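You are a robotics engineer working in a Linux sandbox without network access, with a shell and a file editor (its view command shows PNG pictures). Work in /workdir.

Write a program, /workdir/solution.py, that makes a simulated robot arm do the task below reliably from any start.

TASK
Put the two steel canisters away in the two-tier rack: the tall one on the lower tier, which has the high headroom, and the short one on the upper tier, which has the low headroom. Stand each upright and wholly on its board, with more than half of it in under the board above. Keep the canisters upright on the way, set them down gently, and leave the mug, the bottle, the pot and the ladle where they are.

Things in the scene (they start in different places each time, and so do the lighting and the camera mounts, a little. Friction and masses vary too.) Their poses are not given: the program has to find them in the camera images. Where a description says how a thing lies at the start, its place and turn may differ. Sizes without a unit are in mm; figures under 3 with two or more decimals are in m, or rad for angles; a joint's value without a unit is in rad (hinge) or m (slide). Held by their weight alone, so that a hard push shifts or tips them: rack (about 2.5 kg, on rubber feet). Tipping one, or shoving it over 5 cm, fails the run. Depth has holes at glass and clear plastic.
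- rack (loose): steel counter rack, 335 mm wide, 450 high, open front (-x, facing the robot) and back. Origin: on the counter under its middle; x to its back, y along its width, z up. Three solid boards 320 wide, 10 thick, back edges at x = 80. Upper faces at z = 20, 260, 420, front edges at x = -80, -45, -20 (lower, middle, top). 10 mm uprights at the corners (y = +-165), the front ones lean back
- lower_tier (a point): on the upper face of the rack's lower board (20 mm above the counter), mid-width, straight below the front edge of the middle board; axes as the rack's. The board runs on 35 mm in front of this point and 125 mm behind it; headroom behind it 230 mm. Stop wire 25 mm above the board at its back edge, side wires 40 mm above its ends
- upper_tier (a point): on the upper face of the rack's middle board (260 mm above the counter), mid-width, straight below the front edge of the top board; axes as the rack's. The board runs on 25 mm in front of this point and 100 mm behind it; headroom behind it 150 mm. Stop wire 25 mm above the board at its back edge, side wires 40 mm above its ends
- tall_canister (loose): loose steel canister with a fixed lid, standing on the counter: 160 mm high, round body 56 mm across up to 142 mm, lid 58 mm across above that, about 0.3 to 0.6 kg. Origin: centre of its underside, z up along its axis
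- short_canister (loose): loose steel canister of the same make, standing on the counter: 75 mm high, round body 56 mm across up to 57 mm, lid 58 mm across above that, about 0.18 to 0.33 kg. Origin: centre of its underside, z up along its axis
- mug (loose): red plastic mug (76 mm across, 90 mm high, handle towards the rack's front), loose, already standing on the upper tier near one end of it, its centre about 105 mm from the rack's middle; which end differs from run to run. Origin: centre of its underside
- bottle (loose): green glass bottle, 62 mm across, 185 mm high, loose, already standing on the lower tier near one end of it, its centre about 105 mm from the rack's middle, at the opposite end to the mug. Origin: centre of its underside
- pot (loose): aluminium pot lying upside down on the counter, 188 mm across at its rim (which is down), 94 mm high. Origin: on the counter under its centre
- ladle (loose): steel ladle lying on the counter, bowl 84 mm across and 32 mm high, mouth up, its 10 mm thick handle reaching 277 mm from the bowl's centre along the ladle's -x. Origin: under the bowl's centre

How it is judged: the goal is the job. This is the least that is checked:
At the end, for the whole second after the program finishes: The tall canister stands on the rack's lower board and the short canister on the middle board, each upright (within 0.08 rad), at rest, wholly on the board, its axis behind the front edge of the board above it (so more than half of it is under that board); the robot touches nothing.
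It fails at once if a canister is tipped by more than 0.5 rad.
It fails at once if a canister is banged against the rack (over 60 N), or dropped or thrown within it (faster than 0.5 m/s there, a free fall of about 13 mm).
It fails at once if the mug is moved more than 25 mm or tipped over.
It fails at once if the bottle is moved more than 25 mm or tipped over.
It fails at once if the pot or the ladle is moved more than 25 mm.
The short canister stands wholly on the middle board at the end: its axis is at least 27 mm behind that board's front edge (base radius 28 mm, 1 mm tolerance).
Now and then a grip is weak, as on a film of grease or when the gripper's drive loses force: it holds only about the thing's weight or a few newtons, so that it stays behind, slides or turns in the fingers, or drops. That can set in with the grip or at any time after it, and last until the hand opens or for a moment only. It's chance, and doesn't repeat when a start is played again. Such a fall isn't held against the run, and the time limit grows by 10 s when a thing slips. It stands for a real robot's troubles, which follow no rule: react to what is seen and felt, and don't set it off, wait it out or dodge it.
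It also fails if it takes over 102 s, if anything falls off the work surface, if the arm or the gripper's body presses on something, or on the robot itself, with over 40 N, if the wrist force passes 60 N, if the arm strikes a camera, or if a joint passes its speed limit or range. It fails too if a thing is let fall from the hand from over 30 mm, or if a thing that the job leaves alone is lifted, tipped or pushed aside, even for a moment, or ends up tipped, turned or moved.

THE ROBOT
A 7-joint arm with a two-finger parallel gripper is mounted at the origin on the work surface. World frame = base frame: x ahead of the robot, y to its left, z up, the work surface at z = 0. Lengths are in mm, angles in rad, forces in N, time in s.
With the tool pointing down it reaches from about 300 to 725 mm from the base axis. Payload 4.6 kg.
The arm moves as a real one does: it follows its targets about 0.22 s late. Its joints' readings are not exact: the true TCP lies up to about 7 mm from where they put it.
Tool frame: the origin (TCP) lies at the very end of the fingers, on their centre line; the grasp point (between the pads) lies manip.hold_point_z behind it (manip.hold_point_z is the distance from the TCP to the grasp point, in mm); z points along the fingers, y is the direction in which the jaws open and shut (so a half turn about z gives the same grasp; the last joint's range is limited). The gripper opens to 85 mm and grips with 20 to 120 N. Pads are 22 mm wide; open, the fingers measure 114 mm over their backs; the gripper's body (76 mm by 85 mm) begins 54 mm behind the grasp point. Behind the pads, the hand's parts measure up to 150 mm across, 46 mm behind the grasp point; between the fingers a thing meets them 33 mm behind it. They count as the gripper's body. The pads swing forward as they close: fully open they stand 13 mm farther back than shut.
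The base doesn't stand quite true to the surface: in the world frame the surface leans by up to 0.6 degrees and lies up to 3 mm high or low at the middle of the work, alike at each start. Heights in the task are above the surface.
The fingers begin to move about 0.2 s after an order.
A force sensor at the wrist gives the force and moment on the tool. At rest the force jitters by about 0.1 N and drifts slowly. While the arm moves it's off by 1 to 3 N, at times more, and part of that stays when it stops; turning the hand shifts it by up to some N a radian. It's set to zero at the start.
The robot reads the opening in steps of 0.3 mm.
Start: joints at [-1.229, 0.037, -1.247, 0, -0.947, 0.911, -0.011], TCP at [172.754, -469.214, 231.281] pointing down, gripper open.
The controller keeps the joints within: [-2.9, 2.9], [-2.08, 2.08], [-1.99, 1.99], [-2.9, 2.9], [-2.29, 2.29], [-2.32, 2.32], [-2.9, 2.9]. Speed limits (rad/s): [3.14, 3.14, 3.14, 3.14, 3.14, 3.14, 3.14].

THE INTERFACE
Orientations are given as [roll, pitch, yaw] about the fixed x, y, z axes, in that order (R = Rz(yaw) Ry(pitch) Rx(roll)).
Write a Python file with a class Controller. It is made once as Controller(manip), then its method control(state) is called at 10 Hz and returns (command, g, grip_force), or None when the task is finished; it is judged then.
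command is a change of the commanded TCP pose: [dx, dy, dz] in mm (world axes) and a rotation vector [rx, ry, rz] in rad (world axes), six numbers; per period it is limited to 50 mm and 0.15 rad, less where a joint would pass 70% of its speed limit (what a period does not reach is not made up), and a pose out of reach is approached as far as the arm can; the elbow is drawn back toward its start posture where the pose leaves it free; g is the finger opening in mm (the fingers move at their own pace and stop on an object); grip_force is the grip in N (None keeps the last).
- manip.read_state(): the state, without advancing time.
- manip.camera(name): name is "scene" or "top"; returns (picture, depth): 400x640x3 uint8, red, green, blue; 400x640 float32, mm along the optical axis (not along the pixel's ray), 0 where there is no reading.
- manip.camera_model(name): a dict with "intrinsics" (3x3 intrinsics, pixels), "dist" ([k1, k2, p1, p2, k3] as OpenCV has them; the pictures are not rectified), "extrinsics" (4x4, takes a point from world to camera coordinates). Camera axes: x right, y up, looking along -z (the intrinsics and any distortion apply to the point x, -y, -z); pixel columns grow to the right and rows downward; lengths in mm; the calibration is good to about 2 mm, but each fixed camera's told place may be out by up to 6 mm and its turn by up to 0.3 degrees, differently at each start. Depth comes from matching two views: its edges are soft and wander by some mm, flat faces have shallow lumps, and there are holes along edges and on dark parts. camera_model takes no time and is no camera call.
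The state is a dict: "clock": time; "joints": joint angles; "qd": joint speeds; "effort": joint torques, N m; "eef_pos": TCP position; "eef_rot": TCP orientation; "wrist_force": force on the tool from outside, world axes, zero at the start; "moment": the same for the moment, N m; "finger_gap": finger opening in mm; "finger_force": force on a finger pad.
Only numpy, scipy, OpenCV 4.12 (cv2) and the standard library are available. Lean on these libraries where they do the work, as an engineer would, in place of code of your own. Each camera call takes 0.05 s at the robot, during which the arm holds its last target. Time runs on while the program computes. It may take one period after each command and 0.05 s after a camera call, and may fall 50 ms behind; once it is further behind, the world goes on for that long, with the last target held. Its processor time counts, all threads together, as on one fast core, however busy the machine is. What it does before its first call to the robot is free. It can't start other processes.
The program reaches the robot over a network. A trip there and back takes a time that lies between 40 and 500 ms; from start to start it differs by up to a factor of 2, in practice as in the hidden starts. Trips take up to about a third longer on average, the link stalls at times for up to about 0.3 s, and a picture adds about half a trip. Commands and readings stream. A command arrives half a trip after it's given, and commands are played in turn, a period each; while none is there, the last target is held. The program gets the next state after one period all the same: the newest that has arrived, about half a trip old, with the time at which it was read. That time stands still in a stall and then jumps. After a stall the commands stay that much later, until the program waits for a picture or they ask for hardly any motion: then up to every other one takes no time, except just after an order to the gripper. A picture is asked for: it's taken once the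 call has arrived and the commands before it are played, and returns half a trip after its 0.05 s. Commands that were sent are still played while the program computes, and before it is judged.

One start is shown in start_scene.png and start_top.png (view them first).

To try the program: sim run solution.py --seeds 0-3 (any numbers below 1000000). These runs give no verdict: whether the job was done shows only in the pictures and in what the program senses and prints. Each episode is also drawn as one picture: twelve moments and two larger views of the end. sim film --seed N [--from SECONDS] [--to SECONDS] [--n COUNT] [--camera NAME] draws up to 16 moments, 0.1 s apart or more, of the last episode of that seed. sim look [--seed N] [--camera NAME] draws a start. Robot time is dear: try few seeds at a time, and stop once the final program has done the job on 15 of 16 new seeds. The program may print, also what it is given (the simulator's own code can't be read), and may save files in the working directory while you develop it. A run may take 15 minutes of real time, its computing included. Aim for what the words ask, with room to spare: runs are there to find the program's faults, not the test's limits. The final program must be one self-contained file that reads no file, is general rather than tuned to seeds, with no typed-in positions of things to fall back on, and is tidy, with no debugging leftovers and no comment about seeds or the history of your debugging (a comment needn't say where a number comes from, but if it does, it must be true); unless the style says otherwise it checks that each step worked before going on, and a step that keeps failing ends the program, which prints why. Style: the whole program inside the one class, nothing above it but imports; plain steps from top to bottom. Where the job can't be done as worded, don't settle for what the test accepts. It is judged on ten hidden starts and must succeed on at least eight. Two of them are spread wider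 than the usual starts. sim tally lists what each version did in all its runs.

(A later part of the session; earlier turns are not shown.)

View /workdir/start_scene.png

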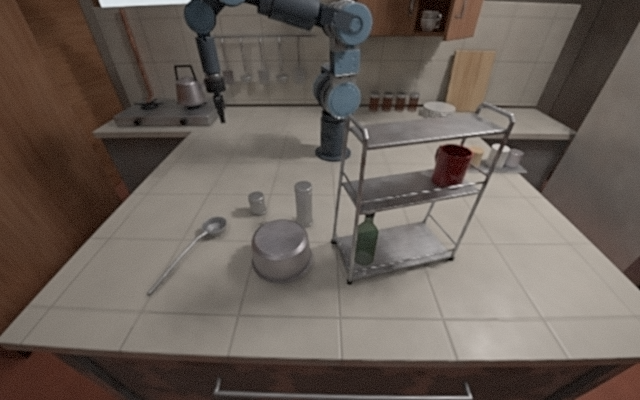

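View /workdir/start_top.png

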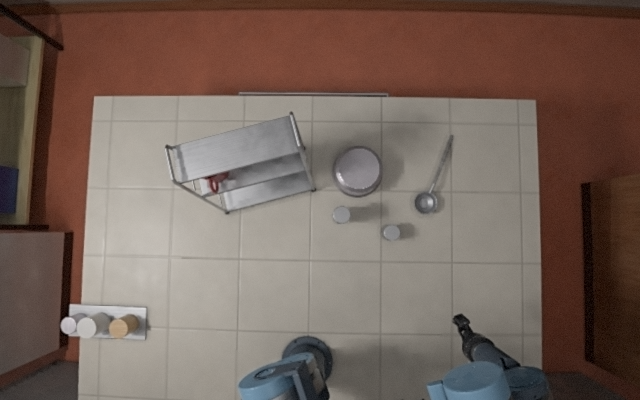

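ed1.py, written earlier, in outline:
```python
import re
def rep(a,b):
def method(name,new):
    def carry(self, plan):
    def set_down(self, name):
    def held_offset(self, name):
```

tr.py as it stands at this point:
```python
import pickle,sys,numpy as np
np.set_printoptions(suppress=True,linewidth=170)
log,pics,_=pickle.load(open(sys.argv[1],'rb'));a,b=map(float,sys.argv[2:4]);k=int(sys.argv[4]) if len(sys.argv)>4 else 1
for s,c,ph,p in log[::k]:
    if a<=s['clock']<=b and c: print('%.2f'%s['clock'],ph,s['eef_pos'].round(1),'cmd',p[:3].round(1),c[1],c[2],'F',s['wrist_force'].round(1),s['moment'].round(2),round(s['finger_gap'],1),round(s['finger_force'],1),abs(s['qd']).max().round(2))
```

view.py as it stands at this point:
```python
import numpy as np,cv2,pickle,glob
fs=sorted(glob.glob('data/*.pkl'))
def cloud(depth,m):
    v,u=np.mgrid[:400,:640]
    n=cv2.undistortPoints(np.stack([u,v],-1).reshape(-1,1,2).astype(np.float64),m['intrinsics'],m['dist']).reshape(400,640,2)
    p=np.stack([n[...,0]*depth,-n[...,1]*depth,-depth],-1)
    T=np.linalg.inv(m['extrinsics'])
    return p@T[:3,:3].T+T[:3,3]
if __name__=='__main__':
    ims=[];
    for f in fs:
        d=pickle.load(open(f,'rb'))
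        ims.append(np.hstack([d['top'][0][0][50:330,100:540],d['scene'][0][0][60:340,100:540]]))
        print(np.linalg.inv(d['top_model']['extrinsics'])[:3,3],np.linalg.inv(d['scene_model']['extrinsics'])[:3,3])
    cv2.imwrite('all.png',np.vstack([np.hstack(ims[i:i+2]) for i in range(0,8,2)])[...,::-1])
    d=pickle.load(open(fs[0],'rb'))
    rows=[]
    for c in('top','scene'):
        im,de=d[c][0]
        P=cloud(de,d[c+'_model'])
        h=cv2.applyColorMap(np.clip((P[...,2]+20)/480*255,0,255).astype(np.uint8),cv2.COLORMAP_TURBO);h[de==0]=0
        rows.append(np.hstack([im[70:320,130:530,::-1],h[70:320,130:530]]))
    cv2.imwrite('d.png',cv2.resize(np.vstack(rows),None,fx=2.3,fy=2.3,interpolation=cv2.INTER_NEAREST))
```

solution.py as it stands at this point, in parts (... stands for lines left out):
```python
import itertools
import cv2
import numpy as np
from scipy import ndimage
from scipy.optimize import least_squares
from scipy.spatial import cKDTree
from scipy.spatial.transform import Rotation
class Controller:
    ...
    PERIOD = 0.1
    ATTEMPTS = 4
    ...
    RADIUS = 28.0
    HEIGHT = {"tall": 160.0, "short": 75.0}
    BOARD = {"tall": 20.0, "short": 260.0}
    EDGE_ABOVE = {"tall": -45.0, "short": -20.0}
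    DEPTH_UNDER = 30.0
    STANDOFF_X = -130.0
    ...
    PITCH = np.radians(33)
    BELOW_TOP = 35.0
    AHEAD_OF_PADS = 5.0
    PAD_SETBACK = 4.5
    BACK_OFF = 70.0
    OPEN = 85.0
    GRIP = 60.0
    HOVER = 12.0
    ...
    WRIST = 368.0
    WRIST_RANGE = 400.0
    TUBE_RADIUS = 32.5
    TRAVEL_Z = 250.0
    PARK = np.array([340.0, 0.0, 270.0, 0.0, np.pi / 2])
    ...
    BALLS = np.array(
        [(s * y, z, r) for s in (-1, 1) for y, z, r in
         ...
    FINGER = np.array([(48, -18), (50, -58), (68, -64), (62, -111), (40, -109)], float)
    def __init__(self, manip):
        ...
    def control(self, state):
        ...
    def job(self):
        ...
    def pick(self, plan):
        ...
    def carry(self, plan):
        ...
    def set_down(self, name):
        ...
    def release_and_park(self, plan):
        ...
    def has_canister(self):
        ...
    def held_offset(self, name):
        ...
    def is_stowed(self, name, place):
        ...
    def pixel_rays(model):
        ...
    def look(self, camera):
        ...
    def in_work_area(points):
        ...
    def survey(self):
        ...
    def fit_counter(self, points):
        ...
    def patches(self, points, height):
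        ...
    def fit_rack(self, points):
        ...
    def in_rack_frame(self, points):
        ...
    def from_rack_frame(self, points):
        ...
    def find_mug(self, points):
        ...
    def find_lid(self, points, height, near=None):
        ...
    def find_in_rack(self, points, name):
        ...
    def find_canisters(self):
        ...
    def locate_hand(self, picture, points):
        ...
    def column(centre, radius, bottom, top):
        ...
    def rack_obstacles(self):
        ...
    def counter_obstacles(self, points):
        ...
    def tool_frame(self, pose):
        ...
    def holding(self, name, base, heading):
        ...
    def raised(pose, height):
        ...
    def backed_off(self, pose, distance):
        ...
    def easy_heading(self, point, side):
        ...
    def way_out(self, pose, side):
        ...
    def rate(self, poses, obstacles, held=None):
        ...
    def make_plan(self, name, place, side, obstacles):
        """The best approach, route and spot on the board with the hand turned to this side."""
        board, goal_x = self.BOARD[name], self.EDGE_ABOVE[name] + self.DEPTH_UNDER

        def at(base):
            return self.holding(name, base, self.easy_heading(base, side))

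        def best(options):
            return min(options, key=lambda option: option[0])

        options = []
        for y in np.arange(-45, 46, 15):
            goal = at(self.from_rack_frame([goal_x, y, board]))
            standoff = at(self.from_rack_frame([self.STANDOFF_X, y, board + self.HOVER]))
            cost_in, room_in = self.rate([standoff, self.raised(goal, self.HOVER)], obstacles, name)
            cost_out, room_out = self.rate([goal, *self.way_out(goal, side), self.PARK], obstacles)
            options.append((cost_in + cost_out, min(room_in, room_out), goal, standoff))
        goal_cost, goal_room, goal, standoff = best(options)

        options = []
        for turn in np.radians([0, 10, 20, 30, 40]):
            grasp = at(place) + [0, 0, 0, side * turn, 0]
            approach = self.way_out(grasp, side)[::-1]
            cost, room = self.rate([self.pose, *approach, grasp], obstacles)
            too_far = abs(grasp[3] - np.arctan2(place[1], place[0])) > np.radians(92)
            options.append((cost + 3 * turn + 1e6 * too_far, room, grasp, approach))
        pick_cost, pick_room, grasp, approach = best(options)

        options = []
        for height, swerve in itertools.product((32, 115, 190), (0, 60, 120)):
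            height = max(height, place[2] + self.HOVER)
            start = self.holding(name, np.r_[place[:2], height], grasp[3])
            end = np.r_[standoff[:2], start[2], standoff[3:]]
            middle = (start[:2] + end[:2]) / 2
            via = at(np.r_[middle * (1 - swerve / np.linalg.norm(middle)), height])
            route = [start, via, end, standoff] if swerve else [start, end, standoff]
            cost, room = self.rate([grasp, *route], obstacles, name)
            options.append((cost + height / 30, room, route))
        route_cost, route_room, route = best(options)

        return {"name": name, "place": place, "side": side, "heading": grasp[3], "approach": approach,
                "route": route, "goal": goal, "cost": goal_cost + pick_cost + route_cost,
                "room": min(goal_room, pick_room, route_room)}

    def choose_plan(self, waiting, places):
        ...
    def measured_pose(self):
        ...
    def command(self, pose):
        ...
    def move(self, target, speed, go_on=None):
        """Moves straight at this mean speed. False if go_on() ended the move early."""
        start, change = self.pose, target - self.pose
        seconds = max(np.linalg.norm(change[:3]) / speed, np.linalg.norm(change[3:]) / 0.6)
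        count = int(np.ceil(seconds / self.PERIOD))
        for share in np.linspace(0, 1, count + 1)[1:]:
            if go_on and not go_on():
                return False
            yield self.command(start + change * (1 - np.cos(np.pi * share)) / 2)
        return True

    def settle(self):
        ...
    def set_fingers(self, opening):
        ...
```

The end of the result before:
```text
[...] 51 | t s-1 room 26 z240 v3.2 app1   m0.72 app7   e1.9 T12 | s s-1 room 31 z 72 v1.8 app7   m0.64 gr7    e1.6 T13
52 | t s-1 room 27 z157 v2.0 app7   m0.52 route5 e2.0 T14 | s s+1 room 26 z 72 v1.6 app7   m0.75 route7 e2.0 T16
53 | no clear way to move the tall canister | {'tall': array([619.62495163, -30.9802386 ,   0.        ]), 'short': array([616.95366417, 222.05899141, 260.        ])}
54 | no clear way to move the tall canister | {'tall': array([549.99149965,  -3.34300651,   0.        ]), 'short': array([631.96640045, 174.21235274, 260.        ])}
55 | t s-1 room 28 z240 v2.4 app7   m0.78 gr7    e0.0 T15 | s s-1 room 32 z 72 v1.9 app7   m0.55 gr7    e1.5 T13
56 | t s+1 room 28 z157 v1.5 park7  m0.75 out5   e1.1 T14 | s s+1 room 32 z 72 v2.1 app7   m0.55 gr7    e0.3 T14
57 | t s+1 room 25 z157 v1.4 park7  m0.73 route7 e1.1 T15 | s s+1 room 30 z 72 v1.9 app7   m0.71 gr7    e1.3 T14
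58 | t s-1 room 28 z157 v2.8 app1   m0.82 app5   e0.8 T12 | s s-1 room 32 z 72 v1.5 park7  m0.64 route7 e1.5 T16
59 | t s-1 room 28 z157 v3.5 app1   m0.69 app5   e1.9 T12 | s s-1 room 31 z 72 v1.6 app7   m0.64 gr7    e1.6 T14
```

```bash
cd /workdir; cat > ed2.py <<'E'
from ed1 import *
import ed1
rep('''        for height, swerve in itertools.product((32, 115, 190), (0, 60, 120)):
''','''        detours = [(0, 0), *itertools.product((60, 110, 160), (0.15, 0.5))]
        for height, (swerve, share) in itertools.product((32, 115, 190), detours):
''')
rep("middle = (start[:2] + end[:2]) / 2","middle = start[:2] + share * (end[:2] - start[:2])")
rep("options.append((cost + height / 30, room, route))","options.append((cost + height / 6, room, route))")
rep('''        seconds = max(np.linalg.norm(change[:3]) / speed, np.linalg.norm(change[3:]) / 0.6)
''','''        # The base joint turns with the hand's bearing, and against its heading off that bearing.
        swing = 2 * (np.arctan2(target[1], target[0]) - np.arctan2(start[1], start[0])) - change[3]
        seconds = max(np.linalg.norm(change[:3]) / speed, np.linalg.norm(change[3:]) / 0.6, abs(swing) / 0.7)
''')
open('solution.py','w').write(ed1.s)
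E
python3 ed2.py; OMP_NUM_THREADS=1 python3 synth.py 80 > s.txt; grep -E "no clear|v[23]\.|room +[0-9] |m0\.[0-2]" s.txt; grep -c z240 s.txt
cat solution.py devtail.py > dev.py; sim run dev.py --seeds 1-8
```

```text
0 | t s-1 room 27 z157 v1.8 park7  m0.70 out5   e0.6 T14 | s s-1 room  7 z 72 v1.6 app7   m0.54 route7 e1.6 T15
4 | t s+1 room 26 z157 v1.4 park7  m0.86 app5   e1.1 T13 | s s+1 room 31 z 72 v2.0 app7   m0.59 gr7    e0.3 T14
5 | t s-1 room 27 z157 v2.3 app1   m0.63 app5   e1.7 T13 | s s+1 room 25 z 72 v1.6 app7   m0.67 route5 e2.1 T16
15 | t s-1 room 27 z157 v2.1 app1   m0.78 app5   e1.3 T12 | s s-1 room 32 z 72 v1.6 app7   m0.70 gr7    e1.3 T14
22 | t s-1 room 25 z157 v1.8 park7  m0.72 app7   e0.0 T13 | s s-1 room 32 z 72 v2.2 app7   m0.30 app5   e1.3 T17
27 | t s-1 room 28 z157 v2.1 app1   m0.75 app5   e2.0 T12 | s s-1 room 27 z 72 v1.5 park7  m0.65 route7 e1.4 T16
50 | t s-1 room 26 z157 v1.6 app7   m0.57 route5 e1.7 T14 | s s-1 room 31 z 72 v2.0 app7   m0.56 gr7    e1.4 T14
53 | no clear way to move the tall canister | {'tall': array([619.62495163, -30.9802386 ,   0.        ]), 'short': array([616.95366417, 222.05899141, 260.        ])}
54 | no clear way to move the tall canister | {'tall': array([549.99149965,  -3.34300651,   0.        ]), 'short': array([631.96640045, 174.21235274, 260.        ])}
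58 | t s-1 room 28 z157 v2.0 app1   m0.83 app5   e0.8 T13 | s s-1 room 32 z 72 v1.5 park7  m0.64 route7 e1.5 T16
59 | t s-1 room 28 z157 v2.1 app1   m0.70 app5   e1.9 T13 | s s-1 room 31 z 72 v1.6 app7   m0.64 gr7    e1.6 T14
60 | s s+1 room 23 z 72 v1.4 park7  m0.40 route7 e1.0 T17 | t s-1 room  9 z157 v1.9 park7  m0.71 route7 e0.0 T13
63 | t s-1 room 28 z157 v2.2 app1   m0.76 app5   e0.4 T13 | s s-1 room 32 z 72 v1.5 app7   m0.66 route7 e1.6 T15
65 | t s-1 room 26 z157 v1.9 park7  m0.80 out5   e1.1 T13 | s s-1 room 22 z 72 v2.1 app7   m0.57 app5   e2.9 T16
67 | t s-1 room 22 z157 v2.1 app1   m0.69 app7   e0.0 T12 | s s+1 room 29 z 72 v1.6 app1   m0.71 route7 e1.8 T16
72 | t s+1 room 23 z157 v1.5 park7  m0.87 out5   e1.7 T13 | s s-1 room 29 z 72 v2.4 app7   m0.23 app5   e1.5 T15
75 | t s+1 room 24 z157 v1.5 park7  m0.87 out5   e1.0 T14 | s s-1 room 25 z 72 v2.5 app7   m0.23 app5   e1.1 T16
76 | t s-1 room 27 z157 v1.6 app1   m0.75 route5 e0.0 T14 | s s+1 room 26 z 72 v1.6 app1   m0.00 route5 e2.3 T17
7
seed 1: ran (92.3 s, 1.81 s of it while the program computed)
  peaks (forces smoothed over 0.04 s; joint_speed as a share of its limit): {'wrist_N': 10.83, 'joint_speed': 0.44}
  printed:
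    0.9 found(rack) [-299. -324.    0.] [-204. -179.    0.] mug -105.0
    0.9 plan tall 1 room 25.83 hd 0.5 y -30.0 z 157.0 4 cpu 0.5
    6.8 hand [-6.77 11.11 -6.48] [-6.77 11.11 -9.16]
    12.1 held [ 0.75  2.17 -1.33] gap 54.74 63.28 [-2.46  2.63 -4.22]
    16.8 held [-4.09 -2.49  0.33] gap 54.74 63.32 [-3.16  2.39 -3.78]
    21.4 touch 21.26 [-3.31  2.45  1.84]
    28.3 found(rack) [ -8. -32.  20.] [-203. -176.    0.] mug -105.0
    28.3 plan tall 1 room 21.07 hd 0.67 y -30.0 z 157.0 3 cpu 0.41
    33.4 hand [ 7.04  4.25 -3.95] [ -3.82  12.88 -12.77]
    38.7 held None gap 54.47 64.24 [-2.43  2.87 -4.04]
    The tall canister did not come up with the hand.
    42.2 touch 20.33 [-3.07  2.78 -0.58]
    49.0 found(rack) [ -6. -34.  20.] [-205. -176.    0.] mug -105.0
    49.0 plan tall 1 room 20.39 hd 0.66 y -30.0 z 157.0 3 cpu 0.36
    54.0 hand [0.3  0.23 0.59] [ -3.52  13.12 -12.18]
    59.4 held None gap 54.47 64.61 [-2.63  3.01 -4.21]
    The tall canister did not come up with the hand.
    62.8 touch 20.36 [-3.15  2.77 -0.21]
    69.6 found(rack) [ -5. -35.  20.] [-205. -177.    0.] mug -105.0
    69.6 plan tall 1 room 19.43 hd 0.66 y -30.0 z 157.0 3 cpu 0.39
    74.7 hand [ 0.26  0.2  -1.33] [ -3.26  13.32 -13.51]
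    80.2 held None gap 54.47 64.86 [-2.45  3.08 -3.89]
    The tall canister did not come up with the hand.
    83.6 touch 20.34 [-3.28  3.03 -0.7 ]
    90.5 found(rack) [ -3. -36.  20.] [-205. -175.    0.] mug -105.0
    90.5 plan tall 1 room 18.65 hd 0.66 y -30.0 z 157.0 3 cpu 0.37
    Stopped at 90.5 s: the tall canister is not in place after 4 tries
    /workdir/log/r_647_226.pkl
    qmax [1.44 0.61 1.98 1.15 1.47 0.91 2.17]
seed 2: ran (82.59 s, 1.78 s of it while the program computed)
  peaks (forces smoothed over 0.04 s; joint_speed as a share of its limit): {'wrist_N': 11.05, 'joint_speed': 0.52}
  printed:
    0.8 found(rack) [-188. -357.    0.] [-146. -501.    0.] mug -105.0
    0.8 plan tall -1 room 20.38 hd -1.04 y -45.0 z 157.0 3 cpu 0.47
    5.9 hand [ 4.51 -3.75 -2.52] [  4.51  -3.75 -12.52]
    10.6 held [-1.97 -2.41 -1.02] gap 54.2 63.21 [-0.28  0.95 -3.18]
    14.3 held [ 5.91 -2.09 -1.75] gap 54.2 63.23 [-0.62  1.27 -2.75]
    19.2 touch 20.48 [-3.05  0.97  6.57]
    25.2 found(rack) [-10. -48.  20.] [-145. -500.    0.] mug -105.0
    25.2 plan tall -1 room 23.77 hd -0.07 y -45.0 z 157.0 3 cpu 0.38
    29.6 hand [-3.22  2.24  3.99] [  7.21  -3.61 -10.28]
    35.1 held None gap 54.47 63.17 [-0.85  1.03 -2.9 ]
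    The tall canister did not come up with the hand.
    38.5 touch 20.3 [-2.51  0.94  5.55]
    44.5 found(rack) [-10. -52.  20.] [-146. -500.    0.] mug -105.0
    44.5 plan tall -1 room 23.51 hd -0.08 y -45.0 z 157.0 3 cpu 0.35
    48.8 hand [ 0.83 -0.06 -0.56] [  8.03  -3.67 -10.84]
    54.0 held None gap 54.47 63.16 [-0.74  1.49 -2.98]
    The tall canister did not come up with the hand.
    57.4 touch 20.29 [-2.24  0.89  3.26]
    63.4 found(rack) [ -9. -56.  20.] [-146. -499.    0.] mug -105.0
    63.4 plan tall -1 room 22.98 hd -0.08 y -45.0 z 157.0 3 cpu 0.36
    67.6 hand [ 0.14 -0.01  0.21] [  8.17  -3.68 -10.63]
    72.6 held None gap 54.47 67.76 [-0.76  1.45 -2.75]
    The tall canister did not come up with the hand.
    74.9 touch 22.83 [-1.24  1.51 -0.73]
    80.8 found(rack) [ -9. -60.  20.] [-145. -500.    0.] mug -105.0
    80.8 plan tall -1 room 22.6 hd -0.09 y -45.0 z 157.0 3 cpu 0.35
    Stopped at 80.8 s: the tall canister is not in place after 4 tries
    /workdir/log/r_667_257.pkl
    qmax [1.23 0.69 1.98 1.17 1.58 0.91 1.99]
seed 3: ran (93.02 s, 1.89 s of it while the program computed)
  peaks (forces smoothed over 0.04 s; joint_speed as a share of its limit): {'wrist_N': 10.08, 'joint_speed': 0.43}
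  printed:
    0.9 found(rack) [-288. -471.    0.] [-228. -310.    0.] mug -105.0
    0.9 plan tall 1 room 21.2 hd 0.04 y -15.0 z 157.0 4 cpu 0.54
    6.0 hand [ 2.69 -1.88 -1.5 ] [ 2.69 -1.88 -8.87]
    11.0 held [ 0.12  3.43 -0.91] gap 54.47 63.37 [-1.04  0.12 -5.49]
    17.1 held [-2.41  2.92 -1.66] gap 54.2 63.44 [-1.84 -0.5  -5.53]
    21.3 touch 22.14 [-1.94 -0.36 -1.54]
    28.1 found(rack) [-11. -14.  20.] [-228. -311.    0.] mug -105.0
    28.1 plan tall 1 room 21.4 hd 0.66 y -15.0 z 157.0 3 cpu 0.41
    33.2 hand [ 1.73 -1.19 -0.86] [  2.01  -0.15 -11.4 ]
    38.8 held None gap 54.47 63.34 [-1.23 -0.2  -5.36]
    The tall canister did not come up with the hand.
    42.3 touch 20.37 [-2.57 -0.16  2.26]
    48.9 found(rack) [-11. -13.  20.] [-227. -310.    0.] mug -105.0
    48.9 plan tall 1 room 21.3 hd 0.66 y -15.0 z 157.0 3 cpu 0.4
    54.0 hand [0.15 0.11 0.29] [  2.15  -0.04 -11.11]
    59.5 held None gap 54.47 63.78 [-1.33  0.02 -5.13]
    The tall canister did not come up with the hand.
    63.0 touch 20.3 [-2.56 -0.18  2.83]
    70.1 found(rack) [-11. -12.  20.] [-228. -311.    0.] mug -105.0
    70.1 plan tall 1 room 21.27 hd 0.66 y -15.0 z 157.0 3 cpu 0.42
    75.3 hand [-0.08 -0.06 -0.16] [  2.07  -0.1  -11.26]
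    80.7 held None gap 54.47 63.71 [-1.32 -0.09 -5.14]
    The tall canister did not come up with the hand.
    84.2 touch 20.3 [-2.35 -0.19  1.92]
    91.2 found(rack) [-11. -11.  20.] [-228. -309.    0.] mug -105.0
    91.2 plan tall 1 room 21.12 hd 0.66 y -15.0 z 157.0 3 cpu 0.38
    Stopped at 91.2 s: the tall canister is not in place after 4 tries
    /workdir/log/r_671_210.pkl
    qmax [1.46 0.62 1.98 1.14 1.52 0.91 2.24]
seed 4: ran (52.36 s, 0.96 s of it while the program computed)
  peaks (forces smoothed over 0.04 s; joint_speed as a share of its limit): {'wrist_N': 9.57, 'joint_speed': 0.53}
  printed:
    0.6 found(rack) [-112. -319.    0.] [-248. -606.    0.] mug -105.0
    0.6 plan tall -1 room 27.27 hd -0.75 y -45.0 z 157.0 4 cpu 0.49
    5.4 hand [-4.28 -4.22 -7.75] [ -4.28  -4.22 -13.71]
    9.8 held [-1.31 -2.78 -2.05] gap 54.2 63.62 [-0.26  0.19 -3.69]
    13.5 held [ 2.75 -7.07 -0.77] gap 54.2 63.59 [ 0.62 -0.63 -3.74]
    17.7 touch 21.58 [-0.19 -1.13  3.37]
    23.2 found(rack) [ -8. -41.  20.] [-248. -606.    0.] mug -105.0
    23.2 plan short -1 room 21.92 hd -1.22 y 45.0 z 72.0 3 cpu 0.62
    28.3 hand [-6.86  7.07  2.66] [ -8.39  -4.22 -11.82]
    32.8 held [-1.16 -0.55 -1.84] gap 55.0 29.99 [-0.5   1.4  -2.85]
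    41.1 held [ 9.74 -1.8  -4.6 ] gap 55.0 30.01 [ 0.72 -0.89 -2.95]
    45.7 touch 260.76 [ 0.64 -1.24  2.13]
    50.9 found(rack) [ -8. -41.  20.] [ 12.  44. 260.] mug -105.0
    Both canisters stand in the rack.
    /workdir/log/r_663_267.pkl
    qmax [1.23 0.69 1.99 1.29 2.19 1.14 2.37]
seed 5: ran (93.12 s, 1.82 s of it while the program computed)
  peaks (forces smoothed over 0.04 s; joint_speed as a share of its limit): {'wrist_N': 10.58, 'joint_speed': 0.51}
  printed:
    1.1 found(rack) [-258. -556.    0.] [-217. -372.    0.] mug 105.0
    1.1 plan tall -1 room 22.53 hd -1.34 y 30.0 z 157.0 4 cpu 0.55
    6.0 hand [-5.44 -3.08 -6.47] [ -5.44  -3.08 -12.07]
    11.3 held [-1.07 -1.21 -0.88] gap 53.93 63.23 [-0.15  2.27 -6.38]
    17.9 held [15.5  -6.15 -0.95] gap 53.93 63.23 [-3.38 -1.37 -6.29]
    22.8 touch 21.47 [-3.84 -2.21 -1.15]
    29.3 found(rack) [-15.  33.  20.] [-215. -371.    0.] mug 105.0
    29.3 plan tall -1 room 27.94 hd 0.13 y 30.0 z 157.0 3 cpu 0.36
    33.8 hand [-6.78  6.18  0.05] [  3.28  -3.06 -12.97]
    39.8 held None gap 54.2 64.56 [-3.53 -2.38 -6.48]
    The tall canister did not come up with the hand.
    43.6 touch 20.29 [-4.53 -2.73  1.24]
    50.0 found(rack) [-14.  29.  20.] [-216. -371.    0.] mug 105.0
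    50.0 plan tall -1 room 27.58 hd 0.12 y 30.0 z 157.0 3 cpu 0.37
    54.8 hand [ 0.56 -0.94  0.68] [  3.84  -4.   -12.29]
    60.7 held None gap 54.2 64.73 [-3.65 -1.92 -6.27]
    The tall canister did not come up with the hand.
    64.5 touch 20.31 [-4.14 -2.64 -0.92]
    70.8 found(rack) [-14.  27.  20.] [-216. -372.    0.] mug 105.0
    70.8 plan tall -1 room 27.16 hd 0.12 y 30.0 z 157.0 3 cpu 0.34
    75.2 hand [0.41 0.05 0.64] [  4.26  -3.95 -11.65]
    81.2 held None gap 54.2 64.75 [-3.58 -1.97 -6.24]
    The tall canister did not come up with the hand.
    84.8 touch 20.31 [-4.29 -2.46 -0.69]
    91.2 found(rack) [-14.  24.  20.] [-215. -371.    0.] mug 105.0
    91.2 plan tall -1 room 27.11 hd 0.12 y 30.0 z 157.0 3 cpu 0.35
    Stopped at 91.2 s: the tall canister is not in place after 4 tries
    /workdir/log/r_624_304.pkl
    qmax [1.35 0.59 1.98 1.17 1.58 0.91 2.17]
seed 6: ran (84.88 s, 1.87 s of it while the program computed)
  peaks (forces smoothed over 0.04 s; joint_speed as a share of its limit): {'wrist_N': 11.77, 'joint_speed': 0.6}
  printed:
    0.8 found(rack) [-140.  -90.    0.] [-260. -440.    0.] mug 105.0
    0.8 plan tall -1 room 23.13 hd -0.81 y 15.0 z 157.0 3 cpu 0.45
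    6.7 hand [-3.18 -6.82 -4.94] [ -3.18  -6.82 -10.75]
    11.4 held [-0.48 -1.47 -1.35] gap 54.47 63.33 [ 0.16 -1.21 -5.46]
    13.8 held [ 0.08 -1.36 -0.49] gap 54.47 63.31 [-0.17 -1.22 -5.37]
    18.0 touch 22.29 [-1.91 -0.28  0.8 ]
    24.4 found(rack) [-8. 15. 20.] [-260. -440.    0.] mug 105.0
    24.4 plan tall -1 room 19.45 hd -0.19 y 15.0 z 157.0 3 cpu 0.36
    28.9 hand [ 1.72  2.72 -0.03] [ -1.38  -5.45 -11.27]
    34.3 held None gap 54.74 63.26 [-0.9  -0.43 -5.57]
    The tall canister did not come up with the hand.
    37.8 touch 20.21 [-2.22 -1.1   3.36]
    44.1 found(rack) [-8. 14. 20.] [-260. -439.    0.] mug 105.0
    44.1 plan tall -1 room 19.15 hd -0.19 y 15.0 z 157.0 3 cpu 0.39
    48.9 hand [-0.03  0.01 -0.04] [ -1.41  -5.44 -11.31]
    54.3 held None gap 54.74 63.23 [-0.56 -0.42 -5.36]
    The tall canister did not come up with the hand.
    57.5 touch 20.19 [-2.01 -0.95  2.37]
    63.6 found(rack) [-7. 14. 20.] [-258. -439.    0.] mug 105.0
    63.6 plan tall -1 room 18.88 hd -0.19 y 15.0 z 157.0 3 cpu 0.37
    68.0 hand [ 0.12 -0.02  0.2 ] [ -1.28  -5.47 -11.12]
    73.4 held None gap 54.74 63.24 [-1.03 -0.23 -5.5 ]
    The tall canister did not come up with the hand.
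    76.9 touch 20.18 [-2.62 -1.33  5.04]
    83.1 found(rack) [-7. 14. 20.] [-259. -441.    0.] mug 105.0
    83.1 plan tall -1 room 18.84 hd -0.19 y 15.0 z 157.0 3 cpu 0.38
    Stopped at 83.1 s: the tall canister is not in place after 4 tries
    /workdir/log/r_631_155.pkl
    qmax [1.23 0.81 1.99 1.17 1.59 0.91 2.02]
seed 7: ran (54.57 s, 1.12 s of it while the program computed)
  peaks (forces smoothed over 0.04 s; joint_speed as a share of its limit): {'wrist_N': 9.05, 'joint_speed': 0.51}
  printed:
    0.7 found(rack) [-174. -379.    0.] [-153. -474.    0.] mug -105.0
    0.7 plan tall -1 room 25.98 hd -1.02 y -45.0 z 157.0 3 cpu 0.53
    5.5 hand [-2.82 -6.85 -8.  ] [ -2.82  -6.85 -11.91]
    10.1 held [-1.72 -0.8  -2.39] gap 54.2 63.62 [-0.77  1.42 -5.16]
    14.0 held [ 1.66 -5.1  -2.75] gap 54.2 63.63 [-1.74  1.09 -5.14]
    19.0 touch 19.44 [-3.51  0.43  1.53]
    25.0 found(rack) [ -9. -38.  20.] [-152. -474.    0.] mug -105.0
    25.0 plan short -1 room 23.12 hd -0.88 y 30.0 z 72.0 4 cpu 0.6
    29.8 hand [-1.19  4.58  4.42] [ -2.34  -7.37 -10.24]
    34.6 held [ 0.48 -0.99 -2.18] gap 53.93 65.15 [-1.11  1.01 -3.3 ]
    42.1 held [ 4.16 -2.95 -4.58] gap 53.93 65.12 [-1.97  1.22 -3.42]
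    47.4 touch 260.8 [-3.77  0.16  3.41]
    53.1 found(rack) [ -9. -38.  20.] [ 14.  36. 260.] mug -105.0
    Both canisters stand in the rack.
    /workdir/log/r_656_224.pkl
    qmax [1.23 0.64 1.99 1.47 1.79 0.91 2.26]
seed 8: ran (53.83 s, 1.03 s of it while the program computed)
  peaks (forces smoothed over 0.04 s; joint_speed as a share of its limit): {'wrist_N': 11.43, 'joint_speed': 0.56}
  printed:
    0.7 found(rack) [-276. -192.    0.] [-408. -406.    0.] mug 105.0
    0.7 plan tall -1 room 23.74 hd -1.23 y 15.0 z 157.0 3 cpu 0.47
    6.7 hand [-1.05 -6.03 -0.96] [-1.05 -6.03 -9.95]
    11.3 held [-2.18 -2.1  -0.66] gap 54.2 63.34 [-0.38  1.97 -3.18]
    14.6 held [ 2.   -5.47 -3.12] gap 54.2 63.33 [ 0.83  0.53 -3.19]
    19.2 touch 20.27 [0.53 0.66 5.26]
    25.1 found(rack) [-12.  20.  20.] [-408. -406.    0.] mug 105.0
    25.1 plan short 1 room 28.46 hd 0.37 y -30.0 z 72.0 3 cpu 0.48
    30.4 hand [ 0.91 12.14  4.37] [ 1.85  0.64 -8.7 ]
    35.0 held [-0.02  2.65 -1.32] gap 54.47 63.5 [ 3.23  0.26 -1.91]
    42.0 held [-3.89 -2.83 -3.16] gap 54.47 63.46 [ 4.65  1.83 -1.75]
    46.1 touch 262.45 [3.21 0.31 3.22]
    52.4 found(rack) [-11.  20.  20.] [ 12. -28. 260.] mug 105.0
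    Both canisters stand in the rack.
    /workdir/log/r_613_235.pkl
    qmax [1.76 0.81 1.98 1.15 1.58 0.91 2.28]
seed 1 drawn, picture: /workdir/pics/film_20_1.png
seed 2 drawn, picture: /workdir/pics/film_20_2.png
seed 3 drawn, picture: /workdir/pics/film_20_3.png
seed 4 drawn, picture: /workdir/pics/film_20_4.png
seed 5 drawn, picture: /workdir/pics/film_20_5.png
seed 6 drawn, picture: /workdir/pics/film_20_6.png
seed 7 drawn, picture: /workdir/pics/film_20_7.png
seed 8 drawn, picture: /workdir/pics/film_20_8.png
8 run
```

```bash
cd /workdir; python3 tr.py log/r_663_267.pkl 29.5 33; python3 tr.py log/r_663_267.pkl 33 47 8
cat > hv.py <<'E'
# pictures with hand resampled in tool plane, in raw camera world
import pickle,sys,numpy as np,cv2
from view import cloud
from scipy.spatial.transform import Rotation as R
from solution import Controller as C
rows=[]
for f,idx in [(a.split(':')[0],map(int,a.split(':')[1].split(','))) for a in sys.argv[1:]]:
    log,pics,mod=pickle.load(open(f,'rb'));print([(i,p[0],round(p[2]['clock'],1)) for i,p in enumerate(pics)][:14]);row=[]
    for i in idx:
        c,(rgb,de),s=pics[i];m=mod[c];M=R.from_euler('xyz',s['eef_rot']).as_matrix();print(i,s['joints'].round(2))
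        ys,zs=np.meshgrid(np.arange(-100,100,.5),np.arange(60,-200,-.5));P=s['eef_pos']+np.dstack([0*ys+8,ys,zs])@M.T
        E=m['extrinsics'];pc=(P.reshape(-1,3)@E[:3,:3].T+E[:3,3])*[1,-1,-1];px=cv2.projectPoints(pc,np.zeros(3),np.zeros(3),m['intrinsics'],m['dist'])[0]
        im=cv2.remap(rgb[...,::-1].copy(),px.reshape(*ys.shape,2).astype(np.float32),None,cv2.INTER_CUBIC);im=cv2.convertScaleAbs(im,alpha=1.5)
        for sd in(-1,1):cv2.polylines(im,[np.int32(C.FINGER*[2*sd,-2]+[200,120])],False,(0,0,255),1)
        row.append(im)
    rows.append(np.hstack(row))
cv2.imwrite('d.png',np.vstack(rows))
E
python3 hv.py log/r_663_267.pkl:2,3,7,8,9 log/r_624_304.pkl:2,3,4,7,8
```

View /workdir/d.png

```text
29.52 pick [ 493.7 -342.9   56.2] cmd [ 491.  -363.3   40.7] 85.0 60.0 F [-0.3  0.8 -0.2] [ 0.58  0.21 -0.02] 84.9 0.0 0.15
29.62 pick [ 496.  -349.    51.9] cmd [ 491.4 -364.3   40. ] 85.0 60.0 F [-0.8  2.  -0.1] [ 0.57  0.2  -0.01] 84.9 0.0 0.17
29.73 pick [ 498.6 -356.    47.1] cmd [ 491.4 -364.3   40. ] 85.0 60.0 F [-0.2  1.1  0. ] [ 0.57  0.2  -0.01] 84.9 0.0 0.16
29.79 pick [ 500.1 -360.1   44.2] cmd [ 491.4 -364.3   40. ] 85.0 60.0 F [0.3 0.8 0.4] [ 0.58  0.2  -0.01] 84.9 0.0 0.15
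29.91 pick [ 502.3 -366.3   39.8] cmd [ 491.4 -364.3   40. ] 85.0 60.0 F [-0.4  0.9  0.1] [ 0.56  0.19 -0.01] 84.9 0.0 0.12
30.02 pick [ 503.8 -370.6   36.7] cmd [ 491.4 -364.3   40. ] 85.0 60.0 F [-0.4  0.4  0.3] [ 0.57  0.19 -0.01] 84.9 0.0 0.07
30.12 pick [ 504.4 -372.5   35.4] cmd [ 491.4 -364.3   40. ] 85.0 60.0 F [-0.7  0.9  0. ] [ 0.56  0.2  -0.01] 84.9 0.0 0.04
30.22 pick [ 504.7 -373.4   34.6] cmd [ 491.4 -364.3   40. ] 85.0 60.0 F [-0.3  1.3 -0.1] [0.57 0.2  0.  ] 84.9 0.0 0.02
30.29 pick [ 504.9 -373.7   34.4] cmd [ 491.4 -364.3   40. ] 0.0 60.0 F [-0.5  1.4 -0.1] [ 0.58  0.2  -0.  ] 84.9 0.0 0.01
30.41 pick [ 505.  -373.9   34.2] cmd [ 491.4 -364.3   40. ] 0.0 60.0 F [-0.4  1.5 -0.4] [0.58 0.19 0.  ] 84.9 0.0 0.0
30.52 pick [ 505.  -374.    34.2] cmd [ 491.4 -364.3   40. ] 0.0 60.0 F [-0.2  1.2 -0.1] [ 0.58  0.21 -0.01] 84.9 0.0 0.0
30.62 pick [ 505.  -374.1   34.1] cmd [ 491.4 -364.3   40. ] 0.0 60.0 F [-0.4  1.4 -0.2] [ 0.58  0.2  -0.01] 84.9 0.0 0.0
30.70 pick [ 505.  -374.1   34.1] cmd [ 491.4 -364.3   40. ] 0.0 60.0 F [-0.5  1.5 -0. ] [ 0.58  0.19 -0.  ] 84.9 0.0 0.0
30.81 pick [ 505.  -374.1   34.1] cmd [ 491.4 -364.3   40. ] 0.0 60.0 F [-0.7  1.2 -0.1] [ 0.58  0.2  -0.01] 79.6 0.0 0.0
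30.92 pick [ 505.  -374.1   34.1] cmd [ 491.4 -364.3   40. ] 0.0 60.0 F [-0.5  1.3 -0.3] [ 0.59  0.2  -0.02] 64.6 0.0 0.0
31.02 pick [ 505.3 -374.2   34.5] cmd [ 491.4 -364.3   40. ] 0.0 60.0 F [-0.7  1.2  1.6] [ 0.28  0.22 -0.08] 53.9 64.3 0.01
31.10 pick [ 505.3 -374.2   34.5] cmd [ 491.4 -364.3   40. ] 0.0 60.0 F [-0.4  1.2  0.1] [ 0.54  0.25 -0.02] 53.9 64.2 0.0
31.21 pick [ 505.3 -374.2   34.5] cmd [ 491.4 -364.3   42.3] 0.0 60.0 F [-0.6  1.3 -0.1] [ 0.54  0.24 -0.01] 53.9 64.2 0.0
31.32 pick [ 505.4 -374.2   34.4] cmd [ 491.4 -364.3   48.3] 0.0 60.0 F [-0.8  1.  -0.1] [ 0.57  0.2  -0.09] 54.7 34.4 0.0
31.43 pick [ 505.4 -374.2   34.4] cmd [ 491.4 -364.3   55.7] 0.0 60.0 F [-0.3  1.  -1.1] [ 0.71  0.22 -0.02] 55.0 30.1 0.0
31.52 pick [ 505.4 -374.2   34.4] cmd [ 491.4 -364.3   61.7] 0.0 60.0 F [-0.5  1.1 -1.3] [ 0.73  0.22 -0.01] 55.0 30.0 0.0
31.62 pick [ 505.5 -374.1   34.4] cmd [ 491.4 -364.3   64. ] 0.0 60.0 F [-0.4  1.1 -2.2] [ 0.86  0.3  -0.02] 55.0 30.0 0.03
31.71 pick [ 505.6 -373.8   35.4] cmd [ 491.4 -364.3   64. ] 0.0 60.0 F [-0.7  1.7 -2.8] [ 0.98  0.32 -0.02] 55.0 30.0 0.1
31.81 pick [ 505.  -374.    39.6] cmd [ 491.4 -364.3   64. ] 0.0 60.0 F [-1.   1.4 -3. ] [ 0.96  0.35 -0.02] 55.0 30.0 0.17
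31.92 pick [ 505.  -374.1   46.2] cmd [ 491.4 -364.3   64. ] 0.0 60.0 F [-0.5  1.1 -3. ] [ 0.95  0.33 -0.01] 55.0 30.0 0.19
32.02 pick [ 505.1 -374.2   51.8] cmd [ 491.4 -364.3   64. ] 0.0 60.0 F [ 0.1  1.2 -2.1] [ 0.93  0.33 -0.02] 55.0 30.0 0.14
32.10 pick [ 505.1 -374.2   54.9] cmd [ 491.4 -364.3   64. ] 0.0 60.0 F [-0.4  1.  -2.6] [ 0.94  0.32 -0.02] 55.0 30.0 0.09
32.22 pick [ 505.2 -374.2   56.9] cmd [ 491.4 -364.3   64. ] 0.0 60.0 F [-0.5  1.2 -2.6] [ 0.93  0.33 -0.02] 55.0 30.0 0.03
32.30 pick [ 505.2 -374.3   57.5] cmd [ 491.4 -364.3   64. ] 0.0 60.0 F [-0.2  1.1 -2.9] [ 0.96  0.33 -0.02] 55.0 30.0 0.02
32.39 carry [ 505.2 -374.2   57.8] cmd [ 491.5 -364.9   72. ] 0.0 60.0 F [-0.4  1.1 -2.8] [ 0.96  0.34 -0.01] 55.0 30.0 0.01
32.87 carry [ 505.2 -374.3   58.1] cmd [ 491.6 -364.2   72. ] 0.0 60.0 F [-0.6  1.2 -2.9] [ 0.96  0.33 -0.01] 55.0 30.0 0.0
33.00 carry [ 505.2 -374.3   58.1] cmd [ 491.7 -362.4   72. ] 0.0 60.0 F [-0.6  1.1 -2.8] [ 0.96  0.32 -0.02] 55.0 30.0 0.0
33.00 carry [ 505.2 -374.3   58.1] cmd [ 491.7 -362.4   72. ] 0.0 60.0 F [-0.6  1.1 -2.8] [ 0.96  0.32 -0.02] 55.0 30.0 0.0
33.79 carry [ 506.4 -361.8   66.1] cmd [ 495.  -304.1   72. ] 0.0 60.0 F [-0.2  1.1 -2.7] [ 0.92  0.34 -0.02] 55.0 30.0 0.13
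34.60 carry [ 511.8 -297.2   66.6] cmd [ 502.  -181.7   72. ] 0.0 60.0 F [ 0.3  1.  -2.2] [ 0.88  0.45 -0.  ] 55.0 30.0 0.48
35.40 carry [ 522.1 -166.7   67.7] cmd [511.  -24.3  72. ] 0.0 60.0 F [-1.4  0.7 -3. ] [0.76 0.62 0.  ] 55.0 30.0 0.45
36.20 carry [533.9  -4.7  68.6] cmd [519.8 130.7  72. ] 0.0 60.0 F [ 0.5  0.5 -2.5] [0.55 0.8  0.  ] 55.0 30.0 0.35
37.01 carry [543.6 151.3  68.6] cmd [526.5 246.4  72. ] 0.0 60.0 F [ 0.6 -0.9 -3.5] [ 0.33  0.91 -0.  ] 55.0 30.0 0.19
37.81 carry [550.4 259.3  69.3] cmd [529.2 295.3  72. ] 0.0 60.0 F [ 0.9 -0.8 -2.6] [0.17 0.94 0.  ] 55.0 30.0 0.34
38.60 carry [552.6 297.7  71.1] cmd [529.3 295.9 143.8] 0.0 60.0 F [ 1.  -0.8 -3. ] [0.09 0.96 0.01] 55.0 30.0 0.18
39.41 carry [552.9 297.5 164.7] cmd [529.3 295.9 286.7] 0.0 60.0 F [ 0.3 -2.1 -1.9] [ 0.1   0.94 -0.01] 55.0 30.0 0.6
40.19 carry [553.3 296.7 292.7] cmd [529.3 295.9 312. ] 0.0 60.0 F [ 0.5 -0.7 -2.8] [ 0.1   0.91 -0.01] 55.0 30.0 0.34
41.50 carry [552.7 296.2 310.4] cmd [538.6 297.1 312. ] 0.0 60.0 F [ 1.1 -1.  -3.1] [ 0.08  0.93 -0.01] 55.0 30.0 0.12
42.32 carry [577.  302.8 313.8] cmd [622.5 307.3 312. ] 0.0 60.0 F [ 0.8 -0.6 -2.4] [ 0.05  0.96 -0.01] 55.0 30.0 0.31
43.12 down [662.4 314.8 313.4] cmd [668.2 312.9 308.5] 0.0 60.0 F [ 1.5 -0.8 -2.9] [-0.05  0.92 -0.02] 55.0 30.0 0.24
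43.91 down [683.2 317.9 307.1] cmd [668.2 312.9 304.6] 0.0 60.0 F [ 1.5 -1.1 -2.9] [-0.07  0.94 -0.01] 55.0 30.0 0.08
44.71 down [683.2 317.7 305.5] cmd [668.2 312.9 301.7] 0.0 60.0 F [ 1.3 -0.7 -2.5] [-0.06  0.94 -0.01] 55.0 30.0 0.06
45.52 down [683.2 317.8 302.7] cmd [668.2 312.9 298.9] 0.0 60.0 F [ 1.  -0.9 -1.7] [-0.07  0.77 -0.01] 55.0 30.1 0.05
46.32 rel [683.4 317.7 302.8] cmd [668.2 312.9 300.8] 85.0 60.0 F [ 1.3 -1.  -0.2] [-0.05  0.53 -0.02] 75.8 0.0 0.03
[(0, 'top', 0.3), (1, 'scene', 0.6), (2, 'top', 5.4), (3, 'top', 9.8), (4, 'top', 13.5), (5, 'top', 22.9), (6, 'scene', 23.2), (7, 'top', 28.3), (8, 'top', 32.8), (9, 'top', 41.1), (10, 'top', 50.5), (11, 'scene', 50.9)]
2 [ 0.77 -0.03 -1.98 -1.03 -1.36 -0.04  1.87]
3 [ 0.62  0.05 -1.93 -1.08 -1.28 -0.09  1.82]
7 [ 0.25  0.24 -1.98 -1.13 -1.51 -0.35  2.1 ]
8 [ 0.08  0.34 -1.92 -1.23 -1.41 -0.38  2.08]
9 [ 1.17 -0.11 -1.65 -0.96 -1.38 -0.05  1.38]
[(0, 'top', 0.5), (1, 'scene', 1.1), (2, 'top', 6.0), (3, 'top', 11.3), (4, 'top', 17.9), (5, 'top', 28.6), (6, 'scene', 29.3), (7, 'top', 33.8), (8, 'top', 39.2), (9, 'top', 39.8), (10, 'top', 49.4), (11, 'scene', 50.0), (12, 'top', 54.8), (13, 'top', 60.1)]
2 [ 0.39 -0.05 -1.98 -0.97 -1.21  0.3   1.95]
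3 [ 0.24  0.01 -1.95 -1.02 -1.19  0.19  1.9 ]
4 [ 1.29 -0.02 -1.96 -1.06 -1.19  0.05  1.81]
7 [ 1.16 -0.1  -1.98 -1.07 -1.29 -0.33  1.56]
8 [ 1.01  0.04 -1.88 -1.09 -1.17 -0.36  1.51]
```

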